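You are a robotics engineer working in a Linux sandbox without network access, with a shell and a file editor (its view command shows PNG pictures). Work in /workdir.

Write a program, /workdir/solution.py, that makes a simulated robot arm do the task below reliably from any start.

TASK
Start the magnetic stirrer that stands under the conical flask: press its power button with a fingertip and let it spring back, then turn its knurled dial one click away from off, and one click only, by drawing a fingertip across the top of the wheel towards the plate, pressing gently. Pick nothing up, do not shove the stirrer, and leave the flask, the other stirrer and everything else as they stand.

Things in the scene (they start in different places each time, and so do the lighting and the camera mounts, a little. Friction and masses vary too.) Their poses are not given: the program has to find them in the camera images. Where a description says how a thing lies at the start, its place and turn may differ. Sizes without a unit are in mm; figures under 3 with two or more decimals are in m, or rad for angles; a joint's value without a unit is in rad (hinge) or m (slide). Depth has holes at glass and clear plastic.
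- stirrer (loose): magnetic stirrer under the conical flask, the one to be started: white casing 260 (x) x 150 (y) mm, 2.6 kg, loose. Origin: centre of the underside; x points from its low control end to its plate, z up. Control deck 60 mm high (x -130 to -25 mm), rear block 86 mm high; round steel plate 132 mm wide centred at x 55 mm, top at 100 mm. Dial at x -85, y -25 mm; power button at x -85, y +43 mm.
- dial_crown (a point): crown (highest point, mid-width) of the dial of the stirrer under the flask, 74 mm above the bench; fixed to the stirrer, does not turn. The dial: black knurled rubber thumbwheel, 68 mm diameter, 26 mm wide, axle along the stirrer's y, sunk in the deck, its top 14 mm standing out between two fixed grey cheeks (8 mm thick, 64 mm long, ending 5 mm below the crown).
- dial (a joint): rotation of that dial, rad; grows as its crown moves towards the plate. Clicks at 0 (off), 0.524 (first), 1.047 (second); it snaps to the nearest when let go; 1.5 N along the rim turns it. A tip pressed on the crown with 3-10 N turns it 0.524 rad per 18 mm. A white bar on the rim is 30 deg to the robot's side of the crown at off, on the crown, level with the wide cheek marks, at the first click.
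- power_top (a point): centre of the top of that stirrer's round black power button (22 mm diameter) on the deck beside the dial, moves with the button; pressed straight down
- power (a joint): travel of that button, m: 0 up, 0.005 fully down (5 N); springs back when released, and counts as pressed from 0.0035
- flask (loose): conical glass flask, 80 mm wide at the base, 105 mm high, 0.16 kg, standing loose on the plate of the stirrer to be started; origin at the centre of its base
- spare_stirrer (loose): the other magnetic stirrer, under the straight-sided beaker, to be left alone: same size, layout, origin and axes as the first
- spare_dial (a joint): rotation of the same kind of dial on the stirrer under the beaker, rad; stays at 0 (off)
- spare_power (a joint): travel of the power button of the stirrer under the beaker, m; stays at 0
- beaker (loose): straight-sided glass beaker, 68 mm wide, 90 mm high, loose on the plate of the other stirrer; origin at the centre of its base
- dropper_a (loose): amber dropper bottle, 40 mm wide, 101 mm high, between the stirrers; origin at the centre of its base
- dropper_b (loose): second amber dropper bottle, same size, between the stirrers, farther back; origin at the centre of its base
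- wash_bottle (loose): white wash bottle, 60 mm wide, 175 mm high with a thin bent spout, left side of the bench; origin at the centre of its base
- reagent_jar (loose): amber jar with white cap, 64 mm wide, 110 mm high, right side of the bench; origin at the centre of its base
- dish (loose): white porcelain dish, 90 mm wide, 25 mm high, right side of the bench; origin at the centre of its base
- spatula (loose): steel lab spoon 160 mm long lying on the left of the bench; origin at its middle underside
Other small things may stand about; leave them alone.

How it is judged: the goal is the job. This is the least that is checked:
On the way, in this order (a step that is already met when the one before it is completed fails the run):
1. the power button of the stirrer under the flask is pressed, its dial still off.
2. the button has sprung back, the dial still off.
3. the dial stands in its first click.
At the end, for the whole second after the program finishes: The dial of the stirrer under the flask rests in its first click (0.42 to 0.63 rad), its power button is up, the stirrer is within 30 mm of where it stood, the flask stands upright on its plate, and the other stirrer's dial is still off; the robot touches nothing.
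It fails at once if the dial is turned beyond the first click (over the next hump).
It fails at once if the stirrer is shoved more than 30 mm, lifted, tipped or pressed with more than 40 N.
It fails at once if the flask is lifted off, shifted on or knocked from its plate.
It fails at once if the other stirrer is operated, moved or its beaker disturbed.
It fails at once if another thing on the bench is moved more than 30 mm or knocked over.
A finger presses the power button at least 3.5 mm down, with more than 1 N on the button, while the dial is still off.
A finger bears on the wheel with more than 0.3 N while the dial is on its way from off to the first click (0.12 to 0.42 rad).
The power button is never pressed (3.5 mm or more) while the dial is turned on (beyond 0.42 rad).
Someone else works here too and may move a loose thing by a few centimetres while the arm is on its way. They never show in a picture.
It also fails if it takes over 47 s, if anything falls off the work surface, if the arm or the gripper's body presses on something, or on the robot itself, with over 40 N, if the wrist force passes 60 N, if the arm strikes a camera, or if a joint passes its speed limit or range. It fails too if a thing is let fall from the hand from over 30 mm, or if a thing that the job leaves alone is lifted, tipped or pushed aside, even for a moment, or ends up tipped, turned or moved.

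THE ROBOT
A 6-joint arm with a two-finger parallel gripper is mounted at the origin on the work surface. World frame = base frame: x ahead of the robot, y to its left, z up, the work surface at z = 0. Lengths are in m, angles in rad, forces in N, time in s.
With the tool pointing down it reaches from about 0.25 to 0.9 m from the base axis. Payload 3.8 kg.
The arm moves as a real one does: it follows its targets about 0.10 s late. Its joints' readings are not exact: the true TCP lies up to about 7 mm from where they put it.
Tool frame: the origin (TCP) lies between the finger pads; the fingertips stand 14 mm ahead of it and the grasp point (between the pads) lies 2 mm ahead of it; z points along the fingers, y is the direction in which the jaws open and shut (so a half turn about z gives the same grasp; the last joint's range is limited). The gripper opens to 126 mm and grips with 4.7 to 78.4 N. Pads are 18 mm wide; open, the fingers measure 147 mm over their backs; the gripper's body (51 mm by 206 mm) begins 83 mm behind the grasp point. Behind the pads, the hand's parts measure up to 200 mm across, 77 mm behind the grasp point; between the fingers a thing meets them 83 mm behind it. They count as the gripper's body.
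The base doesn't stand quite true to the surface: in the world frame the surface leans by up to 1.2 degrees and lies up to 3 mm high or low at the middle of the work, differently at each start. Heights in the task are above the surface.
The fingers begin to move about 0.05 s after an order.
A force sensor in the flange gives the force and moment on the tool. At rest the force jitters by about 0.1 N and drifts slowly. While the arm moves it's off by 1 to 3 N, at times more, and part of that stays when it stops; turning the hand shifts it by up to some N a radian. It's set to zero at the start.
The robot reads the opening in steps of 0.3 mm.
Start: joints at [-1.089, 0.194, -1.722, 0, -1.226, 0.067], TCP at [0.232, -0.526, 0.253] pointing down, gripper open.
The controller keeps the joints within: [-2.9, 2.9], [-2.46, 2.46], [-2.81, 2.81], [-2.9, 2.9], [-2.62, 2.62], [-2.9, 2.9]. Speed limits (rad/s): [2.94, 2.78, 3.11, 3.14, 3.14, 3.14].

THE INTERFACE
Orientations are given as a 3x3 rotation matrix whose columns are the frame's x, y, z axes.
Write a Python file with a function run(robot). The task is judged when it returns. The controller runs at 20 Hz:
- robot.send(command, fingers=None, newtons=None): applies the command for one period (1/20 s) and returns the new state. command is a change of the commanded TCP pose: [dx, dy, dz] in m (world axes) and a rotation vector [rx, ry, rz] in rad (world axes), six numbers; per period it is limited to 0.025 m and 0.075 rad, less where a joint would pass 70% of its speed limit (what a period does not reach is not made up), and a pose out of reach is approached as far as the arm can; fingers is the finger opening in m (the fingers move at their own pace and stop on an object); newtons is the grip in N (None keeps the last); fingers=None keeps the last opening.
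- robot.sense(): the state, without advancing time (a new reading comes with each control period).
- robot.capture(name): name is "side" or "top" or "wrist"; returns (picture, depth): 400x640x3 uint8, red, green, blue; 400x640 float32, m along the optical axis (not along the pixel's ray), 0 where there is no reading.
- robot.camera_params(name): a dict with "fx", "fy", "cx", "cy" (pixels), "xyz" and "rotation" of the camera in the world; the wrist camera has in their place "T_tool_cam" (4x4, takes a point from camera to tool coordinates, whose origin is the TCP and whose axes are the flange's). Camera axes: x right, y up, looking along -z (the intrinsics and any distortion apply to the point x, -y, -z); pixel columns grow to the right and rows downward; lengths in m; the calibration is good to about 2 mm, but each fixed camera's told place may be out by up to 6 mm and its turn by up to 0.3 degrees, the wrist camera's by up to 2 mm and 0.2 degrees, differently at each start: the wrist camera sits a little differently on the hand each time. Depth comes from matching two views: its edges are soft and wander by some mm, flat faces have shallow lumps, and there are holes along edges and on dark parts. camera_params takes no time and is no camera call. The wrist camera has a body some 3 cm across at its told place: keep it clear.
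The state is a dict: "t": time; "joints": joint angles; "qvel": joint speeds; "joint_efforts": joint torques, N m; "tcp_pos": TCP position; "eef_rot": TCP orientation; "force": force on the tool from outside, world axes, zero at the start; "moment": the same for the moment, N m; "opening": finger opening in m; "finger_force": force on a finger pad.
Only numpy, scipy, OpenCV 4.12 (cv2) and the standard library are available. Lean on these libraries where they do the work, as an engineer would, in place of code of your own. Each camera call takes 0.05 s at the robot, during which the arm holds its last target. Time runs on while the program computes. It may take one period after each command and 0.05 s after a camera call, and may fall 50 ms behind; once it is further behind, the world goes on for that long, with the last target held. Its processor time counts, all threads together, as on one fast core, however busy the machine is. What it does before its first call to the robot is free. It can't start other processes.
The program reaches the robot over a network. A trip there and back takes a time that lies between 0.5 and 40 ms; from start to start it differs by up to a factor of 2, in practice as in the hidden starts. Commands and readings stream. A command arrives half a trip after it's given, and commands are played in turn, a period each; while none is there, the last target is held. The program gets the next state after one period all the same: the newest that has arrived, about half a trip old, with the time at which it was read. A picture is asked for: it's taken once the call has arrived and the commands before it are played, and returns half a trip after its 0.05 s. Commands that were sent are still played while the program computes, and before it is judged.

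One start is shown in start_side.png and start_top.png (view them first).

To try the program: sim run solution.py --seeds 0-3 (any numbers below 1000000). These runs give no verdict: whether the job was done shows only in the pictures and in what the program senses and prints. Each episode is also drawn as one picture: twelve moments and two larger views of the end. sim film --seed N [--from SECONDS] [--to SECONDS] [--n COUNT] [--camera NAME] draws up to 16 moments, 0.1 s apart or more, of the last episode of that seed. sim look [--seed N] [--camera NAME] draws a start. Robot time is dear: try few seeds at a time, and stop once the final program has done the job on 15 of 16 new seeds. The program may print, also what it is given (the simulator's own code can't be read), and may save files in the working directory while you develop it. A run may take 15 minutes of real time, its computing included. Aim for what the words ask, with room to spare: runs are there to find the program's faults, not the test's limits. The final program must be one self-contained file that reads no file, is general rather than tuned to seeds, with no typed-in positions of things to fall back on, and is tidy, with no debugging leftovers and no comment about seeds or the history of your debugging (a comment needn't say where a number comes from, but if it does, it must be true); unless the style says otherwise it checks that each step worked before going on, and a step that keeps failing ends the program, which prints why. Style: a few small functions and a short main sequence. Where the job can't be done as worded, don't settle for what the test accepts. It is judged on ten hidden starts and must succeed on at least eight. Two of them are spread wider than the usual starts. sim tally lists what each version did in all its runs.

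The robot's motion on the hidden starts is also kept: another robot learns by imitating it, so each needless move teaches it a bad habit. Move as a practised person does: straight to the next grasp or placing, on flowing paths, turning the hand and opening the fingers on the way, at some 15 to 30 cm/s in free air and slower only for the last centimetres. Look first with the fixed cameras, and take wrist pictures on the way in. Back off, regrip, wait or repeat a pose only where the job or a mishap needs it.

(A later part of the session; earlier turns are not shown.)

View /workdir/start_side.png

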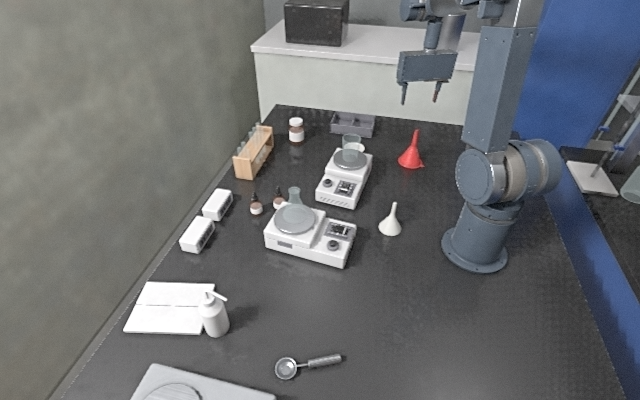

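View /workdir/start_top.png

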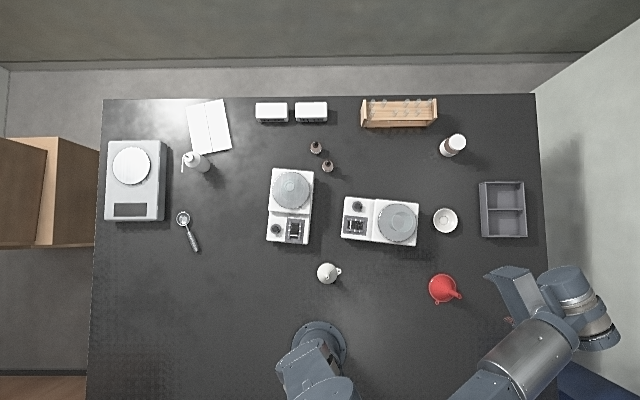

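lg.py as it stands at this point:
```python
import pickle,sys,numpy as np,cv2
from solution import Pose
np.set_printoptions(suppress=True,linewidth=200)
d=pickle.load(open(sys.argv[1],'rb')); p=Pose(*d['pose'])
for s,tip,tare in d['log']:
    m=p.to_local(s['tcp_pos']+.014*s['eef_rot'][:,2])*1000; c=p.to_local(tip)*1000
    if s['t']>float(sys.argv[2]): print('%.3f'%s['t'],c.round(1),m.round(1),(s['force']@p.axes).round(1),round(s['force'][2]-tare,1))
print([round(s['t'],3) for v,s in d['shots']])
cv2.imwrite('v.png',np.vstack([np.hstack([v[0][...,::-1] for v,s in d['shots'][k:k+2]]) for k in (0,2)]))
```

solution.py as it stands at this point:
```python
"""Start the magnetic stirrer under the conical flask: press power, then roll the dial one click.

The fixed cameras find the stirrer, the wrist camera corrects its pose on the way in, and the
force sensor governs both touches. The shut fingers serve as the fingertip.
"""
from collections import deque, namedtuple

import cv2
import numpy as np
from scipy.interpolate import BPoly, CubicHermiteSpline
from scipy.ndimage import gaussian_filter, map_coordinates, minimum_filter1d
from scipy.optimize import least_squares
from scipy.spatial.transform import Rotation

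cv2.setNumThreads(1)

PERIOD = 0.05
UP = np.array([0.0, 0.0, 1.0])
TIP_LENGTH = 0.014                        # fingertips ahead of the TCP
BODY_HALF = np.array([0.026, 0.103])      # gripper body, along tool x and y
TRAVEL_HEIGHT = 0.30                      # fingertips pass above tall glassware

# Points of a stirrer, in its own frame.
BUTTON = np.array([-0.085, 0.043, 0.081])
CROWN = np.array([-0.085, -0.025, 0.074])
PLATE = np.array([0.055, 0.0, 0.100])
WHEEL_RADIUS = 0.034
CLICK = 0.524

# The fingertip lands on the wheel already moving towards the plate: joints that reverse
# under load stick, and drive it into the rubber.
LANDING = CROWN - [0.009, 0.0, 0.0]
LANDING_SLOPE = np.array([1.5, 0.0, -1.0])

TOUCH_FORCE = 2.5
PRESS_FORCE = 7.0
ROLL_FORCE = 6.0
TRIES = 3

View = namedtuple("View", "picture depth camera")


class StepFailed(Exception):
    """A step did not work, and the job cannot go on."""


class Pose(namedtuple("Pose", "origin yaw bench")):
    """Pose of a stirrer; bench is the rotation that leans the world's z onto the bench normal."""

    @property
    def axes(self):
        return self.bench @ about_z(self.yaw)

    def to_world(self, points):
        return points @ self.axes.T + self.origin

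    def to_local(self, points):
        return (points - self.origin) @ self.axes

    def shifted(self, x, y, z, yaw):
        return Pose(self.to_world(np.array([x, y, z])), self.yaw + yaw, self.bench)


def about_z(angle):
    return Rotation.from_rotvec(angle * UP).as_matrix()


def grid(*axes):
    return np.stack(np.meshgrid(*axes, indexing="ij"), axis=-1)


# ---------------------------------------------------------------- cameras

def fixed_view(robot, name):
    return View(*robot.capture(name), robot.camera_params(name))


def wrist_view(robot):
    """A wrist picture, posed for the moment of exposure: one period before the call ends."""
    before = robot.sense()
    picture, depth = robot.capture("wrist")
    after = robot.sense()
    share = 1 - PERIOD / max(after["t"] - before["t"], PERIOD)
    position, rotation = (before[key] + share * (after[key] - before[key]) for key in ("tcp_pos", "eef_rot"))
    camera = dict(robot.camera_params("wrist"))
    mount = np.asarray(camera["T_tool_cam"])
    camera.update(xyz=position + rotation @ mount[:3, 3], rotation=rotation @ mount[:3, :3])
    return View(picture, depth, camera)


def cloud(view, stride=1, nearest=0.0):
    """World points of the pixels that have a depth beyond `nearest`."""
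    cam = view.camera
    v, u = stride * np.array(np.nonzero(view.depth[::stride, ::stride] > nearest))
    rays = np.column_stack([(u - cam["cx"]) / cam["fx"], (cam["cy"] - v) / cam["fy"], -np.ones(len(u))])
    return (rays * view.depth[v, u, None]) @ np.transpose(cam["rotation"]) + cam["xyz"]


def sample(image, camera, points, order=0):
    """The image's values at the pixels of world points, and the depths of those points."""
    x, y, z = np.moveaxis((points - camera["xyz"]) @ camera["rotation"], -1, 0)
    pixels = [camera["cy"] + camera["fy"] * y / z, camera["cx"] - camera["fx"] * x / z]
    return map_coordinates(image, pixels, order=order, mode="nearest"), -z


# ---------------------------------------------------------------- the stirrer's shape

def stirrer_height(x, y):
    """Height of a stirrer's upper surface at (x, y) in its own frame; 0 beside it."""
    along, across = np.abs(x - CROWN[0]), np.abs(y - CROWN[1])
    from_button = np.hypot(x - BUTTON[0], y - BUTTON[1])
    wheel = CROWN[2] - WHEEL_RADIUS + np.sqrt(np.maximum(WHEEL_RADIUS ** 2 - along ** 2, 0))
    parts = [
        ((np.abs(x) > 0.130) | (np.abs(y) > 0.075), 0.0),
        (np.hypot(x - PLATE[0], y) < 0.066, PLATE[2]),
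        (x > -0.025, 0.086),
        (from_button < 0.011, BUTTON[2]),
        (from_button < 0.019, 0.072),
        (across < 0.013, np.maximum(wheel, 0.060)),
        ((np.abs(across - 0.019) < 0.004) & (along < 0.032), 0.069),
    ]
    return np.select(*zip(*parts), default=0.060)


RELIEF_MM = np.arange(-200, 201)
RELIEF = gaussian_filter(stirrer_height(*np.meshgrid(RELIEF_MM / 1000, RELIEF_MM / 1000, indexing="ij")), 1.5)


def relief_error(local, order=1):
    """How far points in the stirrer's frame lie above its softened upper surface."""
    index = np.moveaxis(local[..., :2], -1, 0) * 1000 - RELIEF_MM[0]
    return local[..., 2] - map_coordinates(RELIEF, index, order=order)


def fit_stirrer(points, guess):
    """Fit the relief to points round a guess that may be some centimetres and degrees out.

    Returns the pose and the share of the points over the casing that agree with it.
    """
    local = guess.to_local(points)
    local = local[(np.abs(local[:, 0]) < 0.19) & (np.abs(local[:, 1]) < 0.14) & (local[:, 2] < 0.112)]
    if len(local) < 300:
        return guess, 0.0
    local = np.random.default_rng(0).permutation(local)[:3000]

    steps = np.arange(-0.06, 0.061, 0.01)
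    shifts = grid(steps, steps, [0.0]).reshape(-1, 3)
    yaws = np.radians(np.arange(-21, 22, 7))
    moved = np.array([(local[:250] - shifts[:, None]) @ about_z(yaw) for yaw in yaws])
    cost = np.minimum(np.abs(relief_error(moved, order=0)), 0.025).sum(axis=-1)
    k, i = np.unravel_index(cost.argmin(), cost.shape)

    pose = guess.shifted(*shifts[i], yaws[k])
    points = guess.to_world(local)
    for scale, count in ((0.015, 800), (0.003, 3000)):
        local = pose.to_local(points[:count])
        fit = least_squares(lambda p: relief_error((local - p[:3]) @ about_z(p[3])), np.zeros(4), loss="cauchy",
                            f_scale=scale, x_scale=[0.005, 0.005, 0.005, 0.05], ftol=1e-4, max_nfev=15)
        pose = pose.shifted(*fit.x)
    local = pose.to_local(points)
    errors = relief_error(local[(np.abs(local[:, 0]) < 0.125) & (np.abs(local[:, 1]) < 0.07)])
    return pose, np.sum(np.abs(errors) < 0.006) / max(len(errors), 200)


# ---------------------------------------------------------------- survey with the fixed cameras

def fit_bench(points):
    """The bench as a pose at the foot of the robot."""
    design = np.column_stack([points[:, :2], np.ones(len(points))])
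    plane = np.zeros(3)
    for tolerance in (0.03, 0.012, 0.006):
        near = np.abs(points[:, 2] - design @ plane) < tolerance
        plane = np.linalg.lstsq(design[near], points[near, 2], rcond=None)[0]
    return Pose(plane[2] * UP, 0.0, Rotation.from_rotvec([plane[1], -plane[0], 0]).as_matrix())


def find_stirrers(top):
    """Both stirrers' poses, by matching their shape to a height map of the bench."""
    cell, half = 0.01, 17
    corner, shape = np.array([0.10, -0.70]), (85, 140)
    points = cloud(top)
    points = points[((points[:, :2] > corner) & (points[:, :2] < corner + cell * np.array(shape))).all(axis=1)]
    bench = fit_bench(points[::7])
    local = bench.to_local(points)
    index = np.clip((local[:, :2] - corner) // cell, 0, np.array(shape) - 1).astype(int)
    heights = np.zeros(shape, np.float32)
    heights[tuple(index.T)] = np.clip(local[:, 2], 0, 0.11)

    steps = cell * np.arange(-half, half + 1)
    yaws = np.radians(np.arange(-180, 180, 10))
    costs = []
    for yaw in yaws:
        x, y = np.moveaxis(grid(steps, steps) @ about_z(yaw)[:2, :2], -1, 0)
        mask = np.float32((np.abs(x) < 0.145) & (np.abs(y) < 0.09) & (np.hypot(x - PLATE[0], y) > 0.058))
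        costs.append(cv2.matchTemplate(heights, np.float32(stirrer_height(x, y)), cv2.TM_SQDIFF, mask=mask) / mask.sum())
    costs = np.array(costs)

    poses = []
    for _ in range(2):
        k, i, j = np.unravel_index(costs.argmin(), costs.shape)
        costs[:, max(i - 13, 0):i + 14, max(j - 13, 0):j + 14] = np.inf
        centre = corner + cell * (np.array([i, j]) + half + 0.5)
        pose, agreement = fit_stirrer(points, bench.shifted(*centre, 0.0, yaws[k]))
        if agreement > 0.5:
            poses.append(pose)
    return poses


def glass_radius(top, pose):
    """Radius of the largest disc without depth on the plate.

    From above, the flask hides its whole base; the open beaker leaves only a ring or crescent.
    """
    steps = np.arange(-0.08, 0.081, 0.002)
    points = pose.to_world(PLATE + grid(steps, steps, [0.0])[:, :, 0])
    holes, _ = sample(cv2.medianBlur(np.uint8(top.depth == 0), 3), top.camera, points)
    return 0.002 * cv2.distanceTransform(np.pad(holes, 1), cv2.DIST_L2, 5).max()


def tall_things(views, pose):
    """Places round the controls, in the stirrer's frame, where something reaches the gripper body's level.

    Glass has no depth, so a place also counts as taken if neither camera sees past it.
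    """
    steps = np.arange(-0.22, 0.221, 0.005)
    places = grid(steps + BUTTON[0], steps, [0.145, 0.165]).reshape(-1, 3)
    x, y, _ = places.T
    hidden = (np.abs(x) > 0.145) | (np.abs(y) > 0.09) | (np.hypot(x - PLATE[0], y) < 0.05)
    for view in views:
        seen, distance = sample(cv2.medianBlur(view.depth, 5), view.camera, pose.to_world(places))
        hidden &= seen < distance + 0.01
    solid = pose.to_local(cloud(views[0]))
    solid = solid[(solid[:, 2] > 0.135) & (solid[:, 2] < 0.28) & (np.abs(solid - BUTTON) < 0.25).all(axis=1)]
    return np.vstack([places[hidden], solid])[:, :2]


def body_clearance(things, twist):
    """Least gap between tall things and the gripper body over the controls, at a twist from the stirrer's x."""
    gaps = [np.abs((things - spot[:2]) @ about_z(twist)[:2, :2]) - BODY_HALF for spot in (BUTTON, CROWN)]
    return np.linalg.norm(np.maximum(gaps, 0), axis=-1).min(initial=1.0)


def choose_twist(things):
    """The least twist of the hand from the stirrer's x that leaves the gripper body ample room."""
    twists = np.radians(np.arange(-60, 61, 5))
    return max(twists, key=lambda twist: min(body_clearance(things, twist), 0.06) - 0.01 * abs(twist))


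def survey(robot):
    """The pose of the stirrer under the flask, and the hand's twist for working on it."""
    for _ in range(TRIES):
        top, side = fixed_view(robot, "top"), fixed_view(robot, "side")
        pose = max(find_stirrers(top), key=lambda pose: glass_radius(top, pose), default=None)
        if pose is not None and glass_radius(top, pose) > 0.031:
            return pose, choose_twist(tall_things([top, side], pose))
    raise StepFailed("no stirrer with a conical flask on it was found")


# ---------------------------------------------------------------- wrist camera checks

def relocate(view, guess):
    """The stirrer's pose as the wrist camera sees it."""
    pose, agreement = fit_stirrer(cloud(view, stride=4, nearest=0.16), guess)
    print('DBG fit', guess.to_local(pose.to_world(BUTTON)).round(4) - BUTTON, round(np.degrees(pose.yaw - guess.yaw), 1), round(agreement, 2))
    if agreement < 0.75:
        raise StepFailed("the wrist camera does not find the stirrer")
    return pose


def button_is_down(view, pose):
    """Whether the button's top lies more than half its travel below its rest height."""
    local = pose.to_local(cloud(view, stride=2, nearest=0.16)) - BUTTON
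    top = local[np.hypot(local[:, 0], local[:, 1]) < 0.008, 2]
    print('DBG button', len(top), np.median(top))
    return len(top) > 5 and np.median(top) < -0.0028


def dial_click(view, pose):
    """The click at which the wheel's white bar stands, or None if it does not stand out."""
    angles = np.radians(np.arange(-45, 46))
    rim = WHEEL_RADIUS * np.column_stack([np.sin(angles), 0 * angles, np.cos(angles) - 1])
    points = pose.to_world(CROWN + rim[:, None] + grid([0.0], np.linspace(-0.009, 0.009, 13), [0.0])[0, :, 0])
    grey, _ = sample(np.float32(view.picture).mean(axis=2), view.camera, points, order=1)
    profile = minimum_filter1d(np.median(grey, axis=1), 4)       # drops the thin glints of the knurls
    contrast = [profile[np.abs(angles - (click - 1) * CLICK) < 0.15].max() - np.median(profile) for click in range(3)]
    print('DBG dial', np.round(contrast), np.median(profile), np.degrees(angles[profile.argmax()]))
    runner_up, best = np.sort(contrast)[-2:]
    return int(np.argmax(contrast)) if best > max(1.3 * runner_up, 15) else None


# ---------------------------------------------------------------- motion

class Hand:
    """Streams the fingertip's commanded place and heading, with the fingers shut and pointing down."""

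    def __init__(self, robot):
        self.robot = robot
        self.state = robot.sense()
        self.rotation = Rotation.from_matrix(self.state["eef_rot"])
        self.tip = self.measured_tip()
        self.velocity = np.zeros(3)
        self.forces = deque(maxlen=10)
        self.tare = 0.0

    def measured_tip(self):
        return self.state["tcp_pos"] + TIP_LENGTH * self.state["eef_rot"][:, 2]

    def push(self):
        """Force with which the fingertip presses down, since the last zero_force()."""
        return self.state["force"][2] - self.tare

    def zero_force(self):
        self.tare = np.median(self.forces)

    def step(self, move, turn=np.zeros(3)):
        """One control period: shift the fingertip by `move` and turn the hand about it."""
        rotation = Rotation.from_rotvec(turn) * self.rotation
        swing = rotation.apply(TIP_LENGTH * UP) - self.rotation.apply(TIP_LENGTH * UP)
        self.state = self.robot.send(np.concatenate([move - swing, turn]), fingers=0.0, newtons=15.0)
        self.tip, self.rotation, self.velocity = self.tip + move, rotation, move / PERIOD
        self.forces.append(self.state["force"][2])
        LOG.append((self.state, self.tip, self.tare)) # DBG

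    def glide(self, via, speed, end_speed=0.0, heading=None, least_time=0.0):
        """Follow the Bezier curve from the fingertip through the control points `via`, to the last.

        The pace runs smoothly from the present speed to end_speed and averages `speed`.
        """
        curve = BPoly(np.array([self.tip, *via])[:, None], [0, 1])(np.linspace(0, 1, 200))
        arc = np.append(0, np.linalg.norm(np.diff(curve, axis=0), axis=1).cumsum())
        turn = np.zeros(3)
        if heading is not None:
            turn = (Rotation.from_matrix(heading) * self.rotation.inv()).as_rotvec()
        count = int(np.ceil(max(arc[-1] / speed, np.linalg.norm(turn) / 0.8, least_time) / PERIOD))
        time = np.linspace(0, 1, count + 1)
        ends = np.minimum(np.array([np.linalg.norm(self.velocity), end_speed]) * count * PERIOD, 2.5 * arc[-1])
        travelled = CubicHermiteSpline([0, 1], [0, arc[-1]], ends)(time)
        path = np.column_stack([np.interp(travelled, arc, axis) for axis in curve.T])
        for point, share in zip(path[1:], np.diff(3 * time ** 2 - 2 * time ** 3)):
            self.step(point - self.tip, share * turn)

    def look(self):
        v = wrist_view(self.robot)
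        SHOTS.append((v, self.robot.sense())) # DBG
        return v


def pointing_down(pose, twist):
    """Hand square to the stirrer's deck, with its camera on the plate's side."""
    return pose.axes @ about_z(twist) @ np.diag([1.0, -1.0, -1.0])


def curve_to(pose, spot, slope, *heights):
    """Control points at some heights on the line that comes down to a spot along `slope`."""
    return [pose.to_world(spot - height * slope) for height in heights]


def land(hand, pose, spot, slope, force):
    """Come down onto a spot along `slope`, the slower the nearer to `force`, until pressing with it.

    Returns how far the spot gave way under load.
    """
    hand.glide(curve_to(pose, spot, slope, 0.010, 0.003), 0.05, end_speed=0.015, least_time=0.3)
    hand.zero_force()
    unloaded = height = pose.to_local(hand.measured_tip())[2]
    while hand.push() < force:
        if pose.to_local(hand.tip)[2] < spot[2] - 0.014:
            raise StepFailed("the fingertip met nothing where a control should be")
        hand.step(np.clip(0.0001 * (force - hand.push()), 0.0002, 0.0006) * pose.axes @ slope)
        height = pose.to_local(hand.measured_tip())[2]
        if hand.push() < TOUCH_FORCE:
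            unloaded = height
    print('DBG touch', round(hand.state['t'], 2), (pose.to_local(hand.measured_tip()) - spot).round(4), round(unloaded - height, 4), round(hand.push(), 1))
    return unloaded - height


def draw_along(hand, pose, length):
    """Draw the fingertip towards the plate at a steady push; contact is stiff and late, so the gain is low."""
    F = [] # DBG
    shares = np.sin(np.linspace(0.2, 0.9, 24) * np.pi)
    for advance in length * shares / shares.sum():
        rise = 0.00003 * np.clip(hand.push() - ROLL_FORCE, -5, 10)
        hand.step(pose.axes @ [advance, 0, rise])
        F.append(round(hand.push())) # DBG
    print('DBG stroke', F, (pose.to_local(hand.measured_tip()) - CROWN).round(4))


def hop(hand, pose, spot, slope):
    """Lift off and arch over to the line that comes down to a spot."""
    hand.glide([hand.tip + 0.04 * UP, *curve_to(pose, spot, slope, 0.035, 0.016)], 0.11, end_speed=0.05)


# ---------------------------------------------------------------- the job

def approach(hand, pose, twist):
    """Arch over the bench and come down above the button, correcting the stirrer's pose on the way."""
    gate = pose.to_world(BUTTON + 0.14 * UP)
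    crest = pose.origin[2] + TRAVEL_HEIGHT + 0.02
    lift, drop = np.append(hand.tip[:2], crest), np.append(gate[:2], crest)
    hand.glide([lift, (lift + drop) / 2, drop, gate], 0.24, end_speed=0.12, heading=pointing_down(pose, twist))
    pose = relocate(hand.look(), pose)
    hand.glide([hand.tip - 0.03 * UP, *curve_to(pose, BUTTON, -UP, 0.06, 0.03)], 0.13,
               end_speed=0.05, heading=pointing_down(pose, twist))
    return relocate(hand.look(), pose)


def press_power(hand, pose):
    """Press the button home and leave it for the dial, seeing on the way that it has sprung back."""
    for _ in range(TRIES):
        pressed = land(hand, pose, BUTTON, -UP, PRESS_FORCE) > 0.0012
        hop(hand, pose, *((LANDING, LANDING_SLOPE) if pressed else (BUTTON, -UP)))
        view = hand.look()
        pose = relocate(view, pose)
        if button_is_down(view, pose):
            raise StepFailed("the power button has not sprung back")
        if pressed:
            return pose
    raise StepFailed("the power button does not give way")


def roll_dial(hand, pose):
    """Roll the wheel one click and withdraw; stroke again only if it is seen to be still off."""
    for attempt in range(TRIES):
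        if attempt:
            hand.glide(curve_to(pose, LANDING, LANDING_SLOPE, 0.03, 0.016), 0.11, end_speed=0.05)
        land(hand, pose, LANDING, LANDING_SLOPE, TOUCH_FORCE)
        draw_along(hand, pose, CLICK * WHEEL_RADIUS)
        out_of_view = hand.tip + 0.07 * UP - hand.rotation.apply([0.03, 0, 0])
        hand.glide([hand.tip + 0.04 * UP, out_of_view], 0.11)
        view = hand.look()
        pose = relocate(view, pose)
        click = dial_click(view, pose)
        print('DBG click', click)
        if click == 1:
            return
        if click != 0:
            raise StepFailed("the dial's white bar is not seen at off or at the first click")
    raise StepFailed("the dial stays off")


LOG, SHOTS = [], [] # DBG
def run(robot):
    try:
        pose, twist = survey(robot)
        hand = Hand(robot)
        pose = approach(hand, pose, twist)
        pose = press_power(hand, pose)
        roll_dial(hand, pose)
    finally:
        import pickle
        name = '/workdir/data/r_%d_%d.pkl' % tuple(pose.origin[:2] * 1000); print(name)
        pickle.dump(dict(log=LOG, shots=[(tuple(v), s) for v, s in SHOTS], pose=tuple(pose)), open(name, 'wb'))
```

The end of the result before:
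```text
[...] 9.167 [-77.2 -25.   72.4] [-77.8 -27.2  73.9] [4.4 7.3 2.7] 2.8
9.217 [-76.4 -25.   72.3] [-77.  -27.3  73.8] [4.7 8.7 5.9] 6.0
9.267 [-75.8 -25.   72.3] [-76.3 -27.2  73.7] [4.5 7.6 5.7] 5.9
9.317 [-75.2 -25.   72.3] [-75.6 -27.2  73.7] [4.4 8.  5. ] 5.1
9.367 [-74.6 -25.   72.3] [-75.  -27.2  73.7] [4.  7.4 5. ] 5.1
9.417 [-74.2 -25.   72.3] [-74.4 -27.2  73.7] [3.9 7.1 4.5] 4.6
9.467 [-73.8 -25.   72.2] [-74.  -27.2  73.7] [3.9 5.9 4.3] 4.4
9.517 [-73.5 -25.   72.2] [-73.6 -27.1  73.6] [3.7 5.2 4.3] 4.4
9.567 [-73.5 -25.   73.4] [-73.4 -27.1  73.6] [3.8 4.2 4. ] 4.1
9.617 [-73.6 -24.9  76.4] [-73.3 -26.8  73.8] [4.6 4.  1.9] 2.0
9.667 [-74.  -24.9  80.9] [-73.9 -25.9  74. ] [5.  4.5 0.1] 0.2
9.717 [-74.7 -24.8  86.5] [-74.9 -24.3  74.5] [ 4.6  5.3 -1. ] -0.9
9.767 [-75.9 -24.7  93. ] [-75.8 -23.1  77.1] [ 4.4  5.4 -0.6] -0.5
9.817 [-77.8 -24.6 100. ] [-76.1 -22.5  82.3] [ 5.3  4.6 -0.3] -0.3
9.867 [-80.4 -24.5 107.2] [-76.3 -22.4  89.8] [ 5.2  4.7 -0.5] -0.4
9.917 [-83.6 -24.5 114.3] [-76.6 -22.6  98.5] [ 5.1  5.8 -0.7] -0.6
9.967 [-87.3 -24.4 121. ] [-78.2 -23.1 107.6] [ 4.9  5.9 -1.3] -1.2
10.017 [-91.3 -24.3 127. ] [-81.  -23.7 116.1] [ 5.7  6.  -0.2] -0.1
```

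```bash
cd /workdir; python3 - <<'E'
s=open('solution.py').read()
def r(a,b):
    global s
    assert a in s,a
    s=s.replace(a,b)
r("CROWN - [0.009,","CROWN - [0.012,")
r("slope, 0.010, 0.003)","slope, 0.010, 0.002)")
r("    return Rotation.from_rotvec(angle * UP).as_matrix()","    cos, sin = np.cos(angle), np.sin(angle)\n    return np.array([[cos, -sin, 0], [sin, cos, 0], [0, 0, 1]])")
r("permutation(local)[:3000]","permutation(local)[:1600]")
r("    local = np.random.default_rng(0).permutation(local)[:1600]","    local = local[np.random.default_rng(0).permutation(len(local))[:1600]]")
r("((0.015, 800), (0.003, 3000))","((0.015, 800), (0.003, 1600))")
r("np.arange(-0.06, 0.061, 0.01)","np.linspace(-0.072, 0.072, 13)")
r("np.arange(-21, 22, 7)","np.arange(-24, 25, 8)")
r("local[:250]","local[:160]")
r("gate], 0.24","gate], 0.22")
r('''    Returns how far the spot gave way under load.''','''    Returns how far the spot gave way under load, or None if nothing was there.''')
r('''            raise StepFailed("the fingertip met nothing where a control should be")''','''            return None''')
r('''        pressed = land(hand, pose, BUTTON, -UP, PRESS_FORCE) > 0.0012
''','''        give = land(hand, pose, BUTTON, -UP, PRESS_FORCE)
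        pressed = give is not None and give > 0.0012
''')
r('''        land(hand, pose, LANDING, LANDING_SLOPE, TOUCH_FORCE)
        draw_along''','''        if land(hand, pose, LANDING, LANDING_SLOPE, TOUCH_FORCE) is not None:
            draw_along''')
open('solution.py','w').write(s)
E
cat > st.py <<'E'
import pickle,glob,time
from solution import *
rng=np.random.default_rng(1)
for f in sorted(glob.glob('data/r_*'))[:6]:
    d=pickle.load(open(f,'rb')); 
    for v,_ in d['shots'][:3]:
        P=cloud(View(*v),4,.16); ref,_=fit_stirrer(P,Pose(*d['pose'])); E=[];t=time.process_time()
        for k in range(20):
            a=rng.uniform(0,7); rr=rng.uniform(.02,.07)
            p,ag=fit_stirrer(P,ref.shifted(rr*np.cos(a),rr*np.sin(a),rng.uniform(-.012,.012),rng.uniform(-.35,.35)))
            E.append((np.linalg.norm(p.to_world(BUTTON)-ref.to_world(BUTTON))*1000,ag))
        E=np.array(E); print(f,round((time.process_time()-t)/20,3),np.sort(E[:,0])[[10,-3,-2,-1]].round(1),np.sort(E[:,1])[:3].round(2))
E
OMP_NUM_THREADS=1 python3 st.py; OMP_NUM_THREADS=1 python3 off.py | head -20 | sed 's/np.float64//g'
```

```text
data/r_473_145.pkl 0.04 [0.3 0.9 1.4 1.7] [0.99 0.99 0.99]
data/r_473_145.pkl 0.053 [0.3 0.4 0.4 0.5] [0.98 0.98 0.98]
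data/r_473_145.pkl 0.05 [0.3 0.4 0.4 0.5] [0.97 0.98 0.98]
data/r_474_145.pkl 0.051 [0.4 0.8 1.1 1.3] [0.99 0.99 0.99]
data/r_474_145.pkl 0.042 [0.3 0.5 0.6 0.7] [0.98 0.98 0.99]
data/r_474_145.pkl 0.031 [0.4 0.7 0.7 0.8] [0.96 0.97 0.97]
data/r_542_-277.pkl 0.066 [0.4 0.6 0.8 0.9] [0.99 0.99 0.99]
data/r_542_-277.pkl 0.042 [0.4 0.6 0.6 0.8] [0.98 0.98 0.98]
data/r_542_-277.pkl 0.053 [0.5 0.6 0.6 0.7] [0.97 0.97 0.98]
data/r_542_-278.pkl 0.04 [0.5 0.7 0.8 0.8] [0.99 0.99 0.99]
data/r_542_-278.pkl 0.045 [0.4 0.6 0.7 0.8] [0.98 0.99 0.99]
data/r_542_-278.pkl 0.052 [0.6 0.8 0.8 0.8] [0.96 0.96 0.96]
data/r_594_-140.pkl 0.062 [0.3 0.4 0.5 0.7] [0.99 0.99 0.99]
data/r_594_-140.pkl 0.041 [0.2 0.4 0.4 0.5] [0.99 0.99 0.99]
data/r_594_-140.pkl 0.03 [0.3 0.3 0.4 0.4] [0.96 0.96 0.97]
data/r_601_176.pkl 0.034 [0.3 0.5 0.5 0.5] [0.99 0.99 0.99]
data/r_601_176.pkl 0.034 [0.3 0.5 0.5 0.6] [0.98 0.98 0.98]
data/r_601_176.pkl 0.042 [0.3 0.4 0.5 0.7] [0.97 0.97 0.97]
0 0.58 [0.037 0.014] [(0.9), (0.91)] [0.483 0.146 0.008] -37.2 twist 0 0.094 0.094
1 0.5 [0.038 0.014] [(0.86), (0.86)] [ 0.594 -0.137 -0.001] 39.0 twist 0 0.074 0.074
2 0.52 [0.037 0.017] [(0.85), (0.89)] [0.613 0.174 0.009] 0.1 twist 0 0.074 0.074
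3 0.49 [0.015 0.037] [(0.89), (0.88)] [ 0.542 -0.289  0.003] 4.2 twist 0 0.074 0.074
4 0.55 [0.038 0.012] [(0.89), (0.9)] [ 0.551  0.168 -0.007] -24.5 twist 0 0.079 0.079
5 0.62 [0.038 0.02 ] [(0.89), (0.89)] [ 0.601 -0.161 -0.008] 5.4 twist 0 0.083 0.083
6 0.46 [0.018 0.038] [(0.89), (0.91)] [ 0.514  0.266 -0.001] -12.7 twist 0 0.074 0.074
7 0.45 [0.038 0.013] [(0.89), (0.89)] [ 0.527 -0.151 -0.009] -29.2 twist 0 0.066 0.066
8 0.56 [0.038 0.016] [(0.91), (0.89)] [ 0.613  0.161 -0.002] 9.8 twist 0 0.069 0.069
9 0.5 [0.037 0.014] [(0.91), (0.9)] [ 0.626 -0.146 -0.004] 19.4 twist 0 0.084 0.084
10 0.51 [0.013 0.038] [(0.88), (0.88)] [ 0.627  0.166 -0.   ] -26.7 twist 0 0.062 0.062
11 0.49 [0.038 0.013] [(0.9), (0.9)] [ 0.563  0.148 -0.004] -32.3 twist 0 0.079 0.079
12 0.47 [0.02  0.038] [(0.92), (0.88)] [ 0.553 -0.161 -0.002] -2.4 twist 0 0.079 0.079
13 0.58 [0.038 0.017] [(0.93), (0.9)] [ 0.493 -0.16   0.002] -4.2 twist 0 0.089 0.089
14 0.55 [0.013 0.038] [(0.88), (0.86)] [ 0.542 -0.196 -0.001] 16.6 twist 0 0.074 0.074
15 0.52 [0.038 0.012] [(0.87), (0.89)] [0.515 0.159 0.005] -28.9 twist 0 0.089 0.089
16 0.51 [0.038 0.014] [(0.87), (0.93)] [ 0.535 -0.19  -0.001] -19.1 twist 0 0.084 0.084
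17 0.6 [0.037 0.018] [(0.89), (0.88)] [0.605 0.234 0.011] -3.2 twist 0 0.064 0.064
18 0.5 [0.037 0.016] [(0.83), (0.88)] [ 0.572 -0.226 -0.002] -32.5 twist 0 0.064 0.064
19 0.58 [0.019 0.038] [(0.9), (0.9)] [ 0.568 -0.256 -0.007] -44.3 twist 0 0.074 0.074
```

```bash
cd /workdir; sim run solution.py --seeds 5-12 | grep -v drawn
```

```text
seed 5: ran (11.42 s, 0.71 s of it while the program computed)
  peaks (forces smoothed over 0.04 s; joint_speed as a share of its limit): {'wrist_N': 16.11, 'joint_speed': 0.2}
  printed:
    DBG fit [0.0008 0.0074 0.0038] -0.0 1.0
    DBG fit [ 0.0002 -0.001  -0.0005] 0.1 0.99
    DBG touch 5.59 [ 0.0003  0.0004 -0.0051] 0.004 10.6
    DBG fit [0.0005 0.0001 0.0004] -0.1 0.97
    DBG button 230 -3.040506836379797e-05
    DBG touch 7.99 [ 0.0016 -0.0001 -0.0006] 0.0001 4.8
    DBG stroke [7, 8, 8, 8, 7, 7, 7, 7, 7, 6, 6, 5, 5, 5, 7, 8, 8, 7, 7, 6, 6, 6, 6, 6] [ 0.0096 -0.0007 -0.0006]
    DBG fit [0.0001 0.0003 0.0001] 0.1 0.99
    DBG dial [ -4. 165.  20.] 59.850437 2.0
    DBG click 1
    /workdir/data/r_602_-154.pkl
seed 6: ran (13.43 s, 0.37 s of it while the program computed)
  peaks (forces smoothed over 0.04 s; joint_speed as a share of its limit): {'wrist_N': 11.31, 'joint_speed': 0.29}
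  printed:
    DBG fit [-0.0013  0.0059  0.0079] -1.3 1.0
    DBG fit [ 0.0013  0.0005 -0.0008] -0.4 0.99
    DBG touch 7.33 [-0.0004  0.0005 -0.0081] 0.0038 8.7
    DBG fit [-0.0008 -0.0007  0.    ] 0.5 0.99
    DBG button 225 -0.00025520916489313317
    DBG touch 10.12 [ 0.0055  0.0002 -0.0034] 0.0002 6.1
    DBG stroke [8, 9, 8, 8, 7, 7, 8, 8, 8, 8, 8, 7, 7, 7, 7, 6, 4, 4, 3, 4, 4, 4, 3, 4] [ 0.0121  0.0011 -0.0035]
    DBG fit [ 0.0002 -0.0002  0.    ] 0.0 1.0
    DBG dial [ 28. 159.   1.] 62.093204 1.0
    DBG click 1
    /workdir/data/r_513_270.pkl
seed 7: ran (11.43 s, 0.57 s of it while the program computed)
  peaks (forces smoothed over 0.04 s; joint_speed as a share of its limit): {'wrist_N': 13.18, 'joint_speed': 0.22}
  printed:
    DBG fit [-0.0049  0.0077  0.0078] -0.5 1.0
    DBG fit [0.0009 0.0005 0.    ] -0.0 0.99
    DBG touch 5.67 [ 0.0008 -0.0004 -0.0053] 0.0038 7.7
    DBG fit [ 0.0006 -0.0003  0.0003] -0.3 0.97
    DBG button 233 -9.260597791965752e-06
    DBG touch 8.12 [ 0.0036 -0.0003 -0.0007] 0.0001 5.6
    DBG stroke [7, 8, 7, 7, 7, 7, 7, 7, 7, 6, 5, 5, 5, 5, 6, 6, 7, 7, 7, 6, 6, 6, 5, 5] [ 0.0117  0.0001 -0.0007]
    DBG fit [-0.0012  0.0002  0.    ] 0.5 0.99
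    DBG dial [ 25. 165.   8.] 55.916374 0.0
    DBG click 1
    /workdir/data/r_526_-143.pkl
seed 8: ran (12.47 s, 0.31 s of it while the program computed)
  peaks (forces smoothed over 0.04 s; joint_speed as a share of its limit): {'wrist_N': 11.59, 'joint_speed': 0.25}
  printed:
    DBG fit [-0.0055  0.0061 -0.0004] 0.5 0.99
    DBG fit [ 0.     -0.0008  0.0008] 0.3 0.99
    DBG touch 6.77 [ 0.0003  0.0003 -0.0055] 0.0039 9.2
    DBG fit [0.0004 0.     0.0001] 0.1 0.98
    DBG button 227 6.616647671571496e-05
    DBG touch 9.17 [ 0.003  -0.0004 -0.0009] 0.0002 3.5
    DBG stroke [6, 6, 7, 7, 6, 6, 6, 6, 6, 5, 6, 5, 5, 5, 5, 6, 7, 7, 6, 6, 6, 6, 5, 5] [ 0.0126 -0.0003 -0.0009]
    DBG fit [-0.0003  0.0003  0.    ] 0.2 1.0
    DBG dial [  8. 154.   5.] 62.19477 0.0
    DBG click 1
    /workdir/data/r_607_167.pkl
seed 9: ran (11.53 s, 0.38 s of it while the program computed)
  peaks (forces smoothed over 0.04 s; joint_speed as a share of its limit): {'wrist_N': 13.37, 'joint_speed': 0.2}
  printed:
    DBG fit [-0.0081  0.0051  0.0039] 0.9 1.0
    DBG fit [ 0.0002 -0.0004 -0.0004] -0.4 0.99
    DBG touch 5.58 [ 0.0001 -0.0002 -0.0065] 0.0036 9.6
    DBG fit [ 0.0001 -0.0005  0.0003] 0.3 0.97
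    DBG button 231 0.00015995190139449222
    DBG touch 8.23 [ 0.0039  0.0001 -0.0021] 0.0001 4.9
    DBG stroke [7, 8, 8, 7, 8, 8, 8, 8, 7, 7, 7, 6, 4, 3, 4, 6, 7, 7, 7, 6, 5, 5, 5, 5] [ 0.0113 -0.0009 -0.0023]
    DBG fit [0.0005 0.0001 0.0001] 0.2 1.0
    DBG dial [ -5. 133.  12.] 82.7315 0.0
    DBG click 1
    /workdir/data/r_617_-142.pkl
seed 10: ran (12.71 s, 0.49 s of it while the program computed)
  peaks (forces smoothed over 0.04 s; joint_speed as a share of its limit): {'wrist_N': 12.38, 'joint_speed': 0.24}
  printed:
    DBG fit [-0.0093  0.0018 -0.0002] 0.8 1.0
    DBG fit [0.0007 0.0003 0.    ] 0.1 0.99
    DBG touch 7.1 [ 0.0007 -0.0003 -0.0042] 0.004 8.5
    DBG fit [ 4.e-04 -1.e-04  1.e-04] -0.0 0.97
    DBG button 233 -7.442667617527099e-05
    DBG touch 9.35 [ 0.0018 -0.0003  0.0004] 0.0001 5.1
    DBG stroke [8, 9, 10, 10, 10, 10, 10, 10, 9, 9, 8, 6, 4, 3, 3, 5, 5, 6, 7, 7, 7, 6, 6, 6] [0.0088 0.0011 0.0009]
    DBG fit [ 0.0001  0.0002 -0.0001] 0.1 0.99
    DBG dial [ 21. 156.   6.] 57.693943 0.0
    DBG click 1
    /workdir/data/r_621_172.pkl
seed 11: ran (12.1 s, 0.24 s of it while the program computed)
  peaks (forces smoothed over 0.04 s; joint_speed as a share of its limit): {'wrist_N': 13.57, 'joint_speed': 0.26}
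  printed:
    DBG fit [-0.0031  0.005  -0.0019] -0.2 0.99
    DBG fit [0.0008 0.0004 0.0002] 0.3 0.99
    DBG touch 6.7 [-0.0004  0.0004 -0.0043] 0.0044 9.8
    DBG fit [ 0.0002 -0.0005 -0.0005] 0.0 0.97
    DBG button 233 -0.0001508091940836398
    DBG touch 8.8 [0.0003 0.0001 0.0003] 0.0002 4.8
    DBG stroke [8, 9, 11, 11, 12, 12, 12, 12, 11, 10, 9, 8, 5, 1, 0, 0, 1, 3, 4, 5, 5, 6, 6, 6] [0.0071 0.0017 0.0011]
    DBG fit [ 2.e-04 -1.e-04  0.e+00] -0.1 0.99
    DBG dial [ 13. 151.  11.] 58.199177 -1.0
    DBG click 1
    /workdir/data/r_564_153.pkl
seed 12: ran (11.37 s, 0.31 s of it while the program computed)
  peaks (forces smoothed over 0.04 s; joint_speed as a share of its limit): {'wrist_N': 14.56, 'joint_speed': 0.22}
  printed:
    DBG fit [-0.0008  0.0043  0.0035] -1.1 1.0
    DBG fit [ 0.0004 -0.0015  0.0014] -0.1 0.99
    DBG touch 5.47 [ 0.0006 -0.0005 -0.006 ] 0.0038 10.9
    DBG fit [0.0008 0.     0.0006] -0.3 0.97
    DBG button 232 0.0001459225535292638
    DBG touch 8.07 [ 0.0046 -0.0007 -0.0015] 0.0002 5.1
    DBG stroke [7, 7, 7, 7, 7, 7, 7, 7, 6, 6, 6, 5, 5, 5, 6, 5, 5, 5, 6, 6, 5, 5, 5, 5] [ 0.0129 -0.0009 -0.0019]
    DBG fit [-0.0004  0.0004 -0.0002] 0.6 0.99
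    DBG dial [ -3. 164.  19.] 64.94662 1.0
    DBG click 1
    /workdir/data/r_552_-160.pkl
8 run
```

```bash
cd /workdir; python3 lg.py data/r_564_153.pkl 8.5 | head -36; python3 lg.py data/r_621_172.pkl 9.2 | head -32
```

View /workdir/pics/film_32_2.png

```text
8.550 [-98.  -25.   74.7] [-98.7 -25.1  75.5] [0.6 0.3 0.1] -0.1
8.600 [-97.6 -25.   74.4] [-98.3 -25.1  75.3] [ 0.5  0.1 -0.1] -0.3
8.650 [-97.2 -25.   74.1] [-97.9 -25.   75.1] [0.5 0.4 0. ] -0.2
8.700 [-96.8 -25.   73.8] [-97.5 -24.9  74.9] [0.5 0.5 0.2] -0.0
8.750 [-96.4 -25.   73.6] [-97.1 -25.   74.5] [-0.3  0.4  0.7] 0.5
8.800 [-96.1 -25.   73.4] [-96.7 -24.9  74.3] [-0.8  0.1  5. ] 4.8
8.850 [-95.5 -25.   73.4] [-96.3 -24.8  74.3] [-1.6 -0.9  8. ] 7.7
8.900 [-94.9 -25.   73.4] [-95.8 -24.8  74.2] [-2.  -1.7  9.5] 9.3
8.950 [-94.2 -25.   73.5] [-95.3 -24.7  74.2] [-2.3 -2.9 11. ] 10.8
9.000 [-93.5 -25.   73.7] [-94.6 -24.7  74.3] [-2.2 -3.4 11.6] 11.4
9.050 [-92.7 -25.   73.8] [-93.9 -24.6  74.4] [-2.8 -4.5 12.3] 12.1
9.100 [-91.8 -25.   74. ] [-93.1 -24.6  74.5] [-2.1 -5.7 12. ] 11.8
9.150 [-90.9 -25.   74.2] [-92.2 -24.5  74.6] [-1.8 -6.3 12.1] 11.9
9.200 [-90.  -25.   74.4] [-91.3 -24.5  74.7] [-1.3 -7.  11.9] 11.8
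9.250 [-89.1 -25.   74.5] [-90.3 -24.5  74.8] [-1.3 -7.8 11. ] 10.9
9.300 [-88.2 -25.   74.7] [-89.3 -24.4  74.8] [-0.9 -7.7 10.5] 10.3
9.350 [-87.2 -25.   74.8] [-88.3 -24.4  74.9] [-0.2 -7.5  9.1] 9.0
9.400 [-86.3 -25.   74.9] [-87.2 -24.4  75. ] [-0.1 -7.7  8.1] 7.9
9.450 [-85.3 -25.   74.9] [-86.1 -24.2  75.1] [ 0.6 -4.8  5.4] 5.3
9.500 [-84.4 -25.   74.9] [-85.1 -23.9  75.1] [ 1.6 -1.3  1.2] 1.0
9.550 [-83.6 -25.   74.8] [-84.  -23.5  75.3] [ 0.6  0.5 -0. ] -0.2
9.600 [-82.7 -25.   74.6] [-83.  -23.2  75.3] [0.5 0.7 0.4] 0.2
9.650 [-82.  -25.   74.5] [-82.1 -23.1  75.2] [0.5 1.  1.6] 1.4
9.700 [-81.2 -25.   74.3] [-81.4 -23.2  75.1] [-0.   2.1  3.4] 3.2
9.750 [-80.5 -25.   74.3] [-80.7 -23.2  75.1] [-1.2  3.   4.3] 4.1
9.800 [-79.9 -25.   74.2] [-80.  -23.3  75.1] [-0.9  3.2  4.7] 4.5
9.850 [-79.4 -25.   74.2] [-79.4 -23.3  75.1] [-1.1  3.9  5.6] 5.4
9.900 [-78.9 -25.   74.1] [-78.9 -23.3  75.1] [-1.4  4.3  5.8] 5.6
9.950 [-78.6 -25.   74.1] [-78.3 -23.4  75.1] [-1.6  4.5  6.4] 6.2
10.000 [-78.3 -25.   74.1] [-77.9 -23.3  75.1] [-1.6  5.   5.9] 5.7
10.050 [-78.3 -25.   75.4] [-77.5 -23.4  75.1] [-1.3  5.1  5.3] 5.1
10.100 [-78.3 -25.   78.4] [-77.5 -23.8  75.2] [0.2 4.2 2.9] 2.7
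10.150 [-78.6 -25.   82.8] [-78.4 -25.3  75.2] [0.9 2.2 1.6] 1.4
10.200 [-79.2 -25.1  88.4] [-79.6 -27.2  75.9] [ 1.2  0.2 -1.2] -1.4
10.250 [-80.3 -25.1  94.9] [-80.4 -28.6  78.7] [ 1.1  0.4 -1.4] -1.6
10.300 [-82.  -25.1 101.9] [-80.7 -29.1  84.1] [ 1.7 -0.1 -1.2] -1.4
9.250 [-95.7 -25.   73.1] [-96.  -25.3  74.8] [ 0.7 -1.6  0.2] -0.1
9.300 [-95.3 -25.   72.8] [-95.6 -25.3  74.5] [-0.4 -1.5  2.4] 2.2
9.350 [-95.  -25.   72.6] [-95.2 -25.3  74.4] [-1.  -2.   5.3] 5.1
9.400 [-94.4 -25.   72.6] [-94.7 -25.2  74.3] [-1.4 -3.2  8. ] 7.8
9.450 [-93.8 -25.   72.7] [-94.2 -25.1  74.4] [-1.9 -3.9  9.2] 9.0
9.500 [-93.1 -25.   72.8] [-93.6 -25.1  74.4] [-1.9 -5.  10. ] 9.8
9.550 [-92.3 -25.   72.9] [-92.9 -25.   74.5] [-2.7 -5.2 10. ] 9.8
9.600 [-91.5 -25.   73. ] [-92.1 -25.   74.5] [-2.2 -5.8 10.1] 9.9
9.650 [-90.7 -25.   73.1] [-91.3 -25.   74.6] [-2.5 -6.2  9.9] 9.7
9.700 [-89.8 -25.   73.2] [-90.4 -24.9  74.6] [-1.9 -7.6 10.2] 10.0
9.750 [-88.9 -25.   73.3] [-89.4 -24.9  74.7] [-1.2 -8.5 10.1] 9.9
9.800 [-88.  -25.   73.5] [-88.4 -24.8  74.7] [-0.9 -9.4  9.5] 9.3
9.850 [-87.  -25.   73.6] [-87.3 -24.8  74.8] [-0.9 -9.4  8.9] 8.6
9.900 [-86.1 -25.   73.6] [-86.3 -24.7  74.7] [-0.1 -9.4  8.3] 8.1
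9.950 [-85.1 -25.   73.7] [-85.2 -24.6  74.8] [ 0.4 -7.9  6.8] 6.5
10.000 [-84.2 -25.   73.7] [-84.  -24.4  74.9] [ 0.2 -5.8  4.3] 4.1
10.050 [-83.3 -25.   73.6] [-83.  -24.1  74.9] [ 0.6 -4.8  2.8] 2.6
10.100 [-82.4 -25.   73.5] [-82.  -23.9  74.9] [ 0.4 -5.3  3.5] 3.2
10.150 [-81.6 -25.   73.5] [-81.2 -24.   74.9] [ 0.7 -4.5  5.1] 4.8
10.200 [-80.8 -25.   73.4] [-80.5 -24.   74.9] [ 0.3 -3.4  5.3] 5.0
10.250 [-80.1 -25.   73.4] [-79.7 -24.   74.9] [ 0.3 -4.6  6.2] 5.9
10.300 [-79.4 -25.   73.4] [-79.  -24.   74.9] [-0.2 -4.   7.2] 7.0
10.350 [-78.8 -25.   73.4] [-78.3 -23.9  74.9] [-0.4 -3.9  6.9] 6.7
10.400 [-78.3 -25.   73.4] [-77.6 -23.9  74.9] [-0.5 -3.3  7. ] 6.8
10.450 [-77.8 -25.   73.5] [-77.1 -23.9  74.9] [-0.5 -3.8  6. ] 5.8
10.500 [-77.4 -25.   73.5] [-76.6 -24.   74.9] [-0.8 -3.5  6.1] 5.8
10.550 [-77.1 -25.   73.5] [-76.2 -23.9  74.9] [-1.  -3.4  6.2] 5.9
10.600 [-77.2 -25.   74.7] [-75.8 -23.9  74.9] [-0.9 -3.1  5.7] 5.5
10.650 [-77.3 -25.   77.7] [-75.7 -24.1  75. ] [-0.6 -1.6  1.9] 1.6
10.700 [-77.7 -25.   82.2] [-76.1 -24.5  75.2] [ 0.3 -1.  -0.5] -0.8
10.750 [-78.4 -24.9  87.8] [-77.3 -25.8  75.9] [ 0.5 -2.2  0.3] 0.0
10.800 [-79.7 -24.9  94.3] [-78.5 -27.   78.6] [ 0.6 -1.4 -0.4] -0.7
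```

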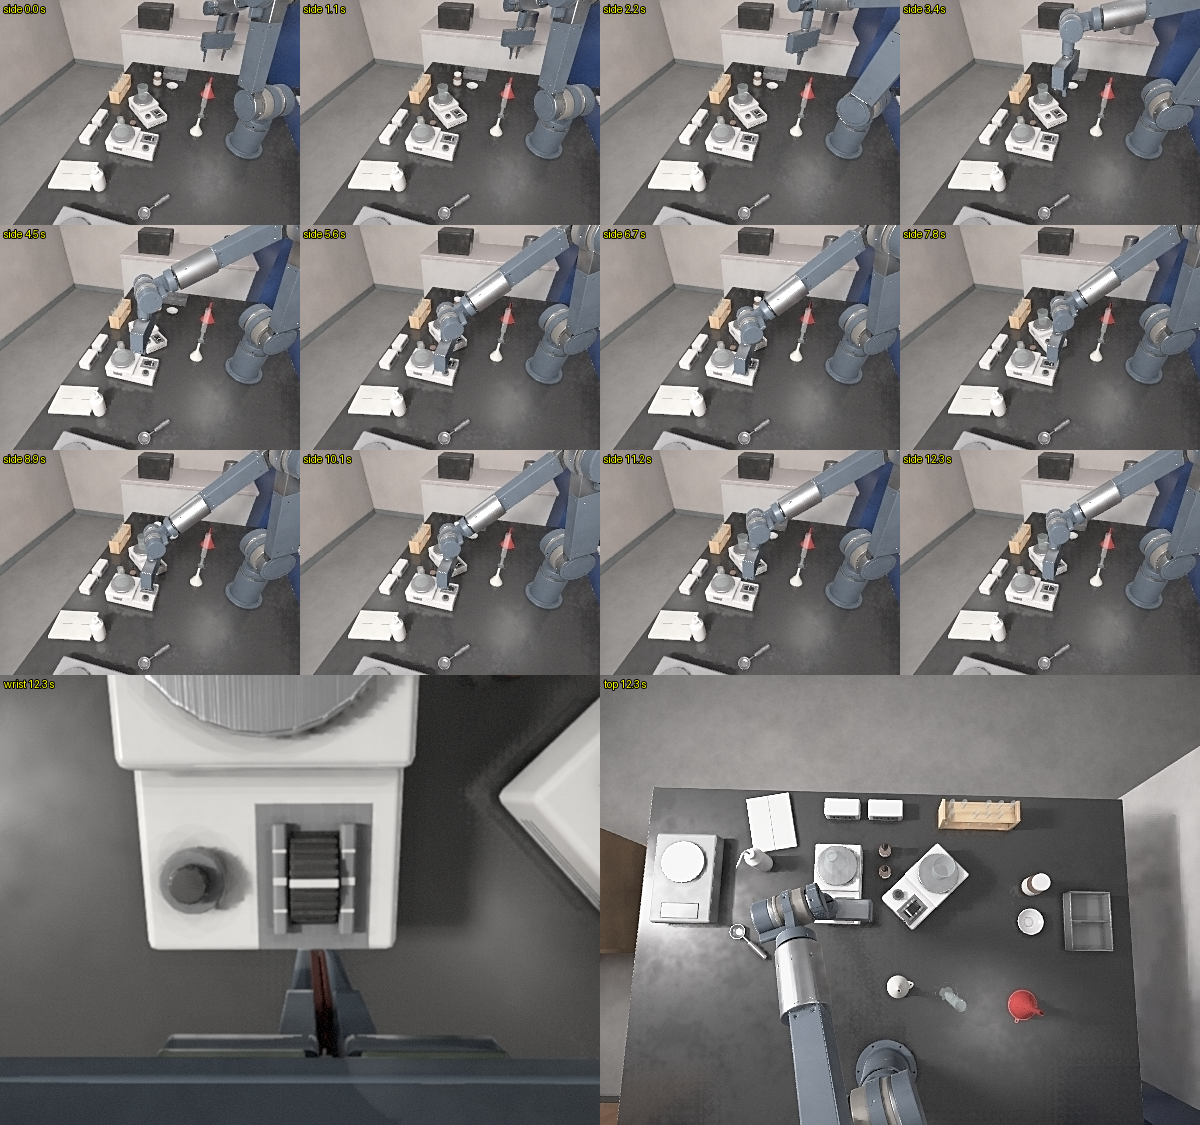

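```bash
cd /workdir; python3 - <<'E'
s=open('solution.py').read()
def r(a,b):
    global s
    assert a in s,a
    s=s.replace(a,b)
r("CROWN - [0.012,","CROWN - [0.0095,")
r("LANDING_SLOPE = np.array([1.5, 0.0, -1.0])\n","LANDING_SLOPE = np.array([1.5, 0.0, -1.0])\nSTROKE = 0.0155                           # well over the first hump (9 mm); the detent does the rest\n")
r("draw_along(hand, pose, CLICK * WHEEL_RADIUS)","draw_along(hand, pose, STROKE)")
r("0.2, 0.9, 24","0.2, 0.9, 21")
r("0.00003 *","0.000025 *")
r("ROLL_FORCE = 6.0","ROLL_FORCE = 6.5")
open('solution.py','w').write(s)
open('dev.py','w').write(s)
# fault injection
open('t1.py','w').write(s+'''
_s=survey
def survey(robot):
    p,t=_s(robot); return p.shifted(-.035,.03,0,.2), np.radians(40)
_d=draw_along; N=[0]
def draw_along(h,p,l):
    N[0]+=1; _d(h,p,.004 if N[0]==1 else l)
''')
open('t2.py','w').write(s+'''
_s=survey
def survey(robot):
    p,t=_s(robot); return p, np.radians(-45)
_r=relocate; N=[0]
def relocate(v,g):
    N[0]+=1; p=_r(v,g)
    return p.shifted(.035,0,0,0) if N[0]==2 else p
''')
E
sim run t1.py --seeds 11-11| grep -v drawn; sim run t2.py --seeds 13-13 | grep -v drawn;  sim run dev.py --seeds 10-11| grep -v drawn
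```

```text
seed 11: ran (15.55 s, 0.24 s of it while the program computed)
  peaks (forces smoothed over 0.04 s; joint_speed as a share of its limit): {'wrist_N': 12.83, 'joint_speed': 0.27}
  printed:
    DBG fit [ 0.0375 -0.0178 -0.0021] -11.1 0.98
    DBG fit [-0.0002  0.0007  0.0003] 0.2 0.98
    DBG touch 6.85 [ 0.0005 -0.0002 -0.0042] 0.0038 10.3
    DBG fit [ 0.0007  0.0007 -0.0002] -0.4 0.96
    DBG button 267 -8.294719703577647e-05
    DBG touch 8.9 [-0.0003  0.0001  0.0007] 0.0002 4.0
    DBG stroke [7, 8, 9, 8, 8, 8, 8, 8, 8, 8, 8, 8, 8, 8, 8, 8, 8, 8, 8, 7, 7] [-0.005   0.0004  0.0008]
    DBG fit [ 0.     -0.0003 -0.0001] 0.0 0.99
    DBG dial [150.   9.  -1.] 63.016193 -32.0
    DBG click 0
    DBG touch 12.4 [-0.0005  0.0001  0.0008] 0.0002 4.4
    DBG stroke [7, 8, 9, 10, 10, 10, 10, 10, 10, 10, 10, 10, 10, 10, 9, 6, 4, 1, 0, 1, 3] [0.0066 0.0017 0.0011]
    DBG fit [-1.e-04  3.e-04  0.e+00] -0.1 0.99
    DBG dial [ 10. 156.   5.] 59.483902 0.0
    DBG click 1
    /workdir/data/r_564_151.pkl
1 run
seed 13: ran (13.94 s, 0.33 s of it while the program computed)
  peaks (forces smoothed over 0.04 s; joint_speed as a share of its limit): {'wrist_N': 13.36, 'joint_speed': 0.23}
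  printed:
    DBG fit [-0.0064  0.0014 -0.0021] 1.0 1.0
    DBG fit [ 0.0004 -0.0004  0.0001] -0.0 0.98
    DBG fit [-0.0352  0.0002 -0.0001] 0.2 0.99
    DBG button 82 0.0009004362052688272
    DBG touch 8.38 [ 0.0009 -0.0006 -0.0056] 0.0045 9.4
    DBG fit [0.0012 0.0005 0.0002] -0.6 0.96
    DBG button 186 0.0005270242647149384
    DBG touch 10.78 [ 0.0036 -0.0009 -0.0009] 0.0002 3.5
    DBG stroke [7, 8, 8, 8, 8, 8, 8, 7, 7, 7, 6, 5, 5, 5, 5, 5, 5, 6, 6, 6, 6] [ 0.0114 -0.0011 -0.0011]
    DBG fit [-0.0002  0.     -0.0002] 0.4 0.99
    DBG dial [ -3. 141.  11.] 62.48807 0.0
    DBG click 1
    /workdir/data/r_488_-156.pkl
1 run
seed 10: ran (12.29 s, 0.33 s of it while the program computed)
  peaks (forces smoothed over 0.04 s; joint_speed as a share of its limit): {'wrist_N': 13.3, 'joint_speed': 0.24}
  printed:
    DBG fit [-0.0093  0.0018 -0.0002] 0.8 1.0
    DBG fit [ 1.e-03 -1.e-04  0.e+00] -0.1 0.99
    DBG touch 6.98 [ 0.0005 -0.     -0.0043] 0.0035 10.0
    DBG fit [0.     0.0002 0.0001] 0.2 0.96
    DBG button 230 -7.070917685151473e-05
    DBG touch 9.13 [ 0.0015 -0.0004  0.0007] 0.0002 4.0
    DBG stroke [6, 7, 8, 8, 8, 9, 9, 9, 9, 9, 9, 9, 9, 8, 6, 5, 5, 6, 7, 7, 6] [0.0094 0.0009 0.0008]
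    DBG fit [ 0.     -0.0005 -0.0002] 0.2 0.99
    DBG dial [ 10. 156.   3.] 56.981277 1.0
    DBG click 1
    /workdir/data/r_621_172.pkl
seed 11: ran (12.02 s, 0.37 s of it while the program computed)
  peaks (forces smoothed over 0.04 s; joint_speed as a share of its limit): {'wrist_N': 15.76, 'joint_speed': 0.26}
  printed:
    DBG fit [-0.0034  0.0042 -0.0019] 0.3 1.0
    DBG fit [0.0011 0.0006 0.0003] -0.4 0.99
    DBG touch 6.83 [-0.0004  0.0005 -0.0043] 0.0035 11.7
    DBG fit [ 0.0004  0.     -0.0005] 0.4 0.98
    DBG button 233 -3.669925585114697e-05
    DBG touch 8.88 [-0.      0.      0.0007] 0.0002 5.0
    DBG stroke [8, 9, 10, 11, 11, 11, 11, 11, 10, 9, 9, 8, 7, 8, 8, 9, 9, 6, 2, 1, 1] [0.0074 0.0018 0.0013]
    DBG fit [ 0.0002 -0.0003 -0.0001] -0.3 0.99
    DBG dial [ 12. 153.  10.] 56.86106 -1.0
    DBG click 1
    /workdir/data/r_564_153.pkl
2 run
```

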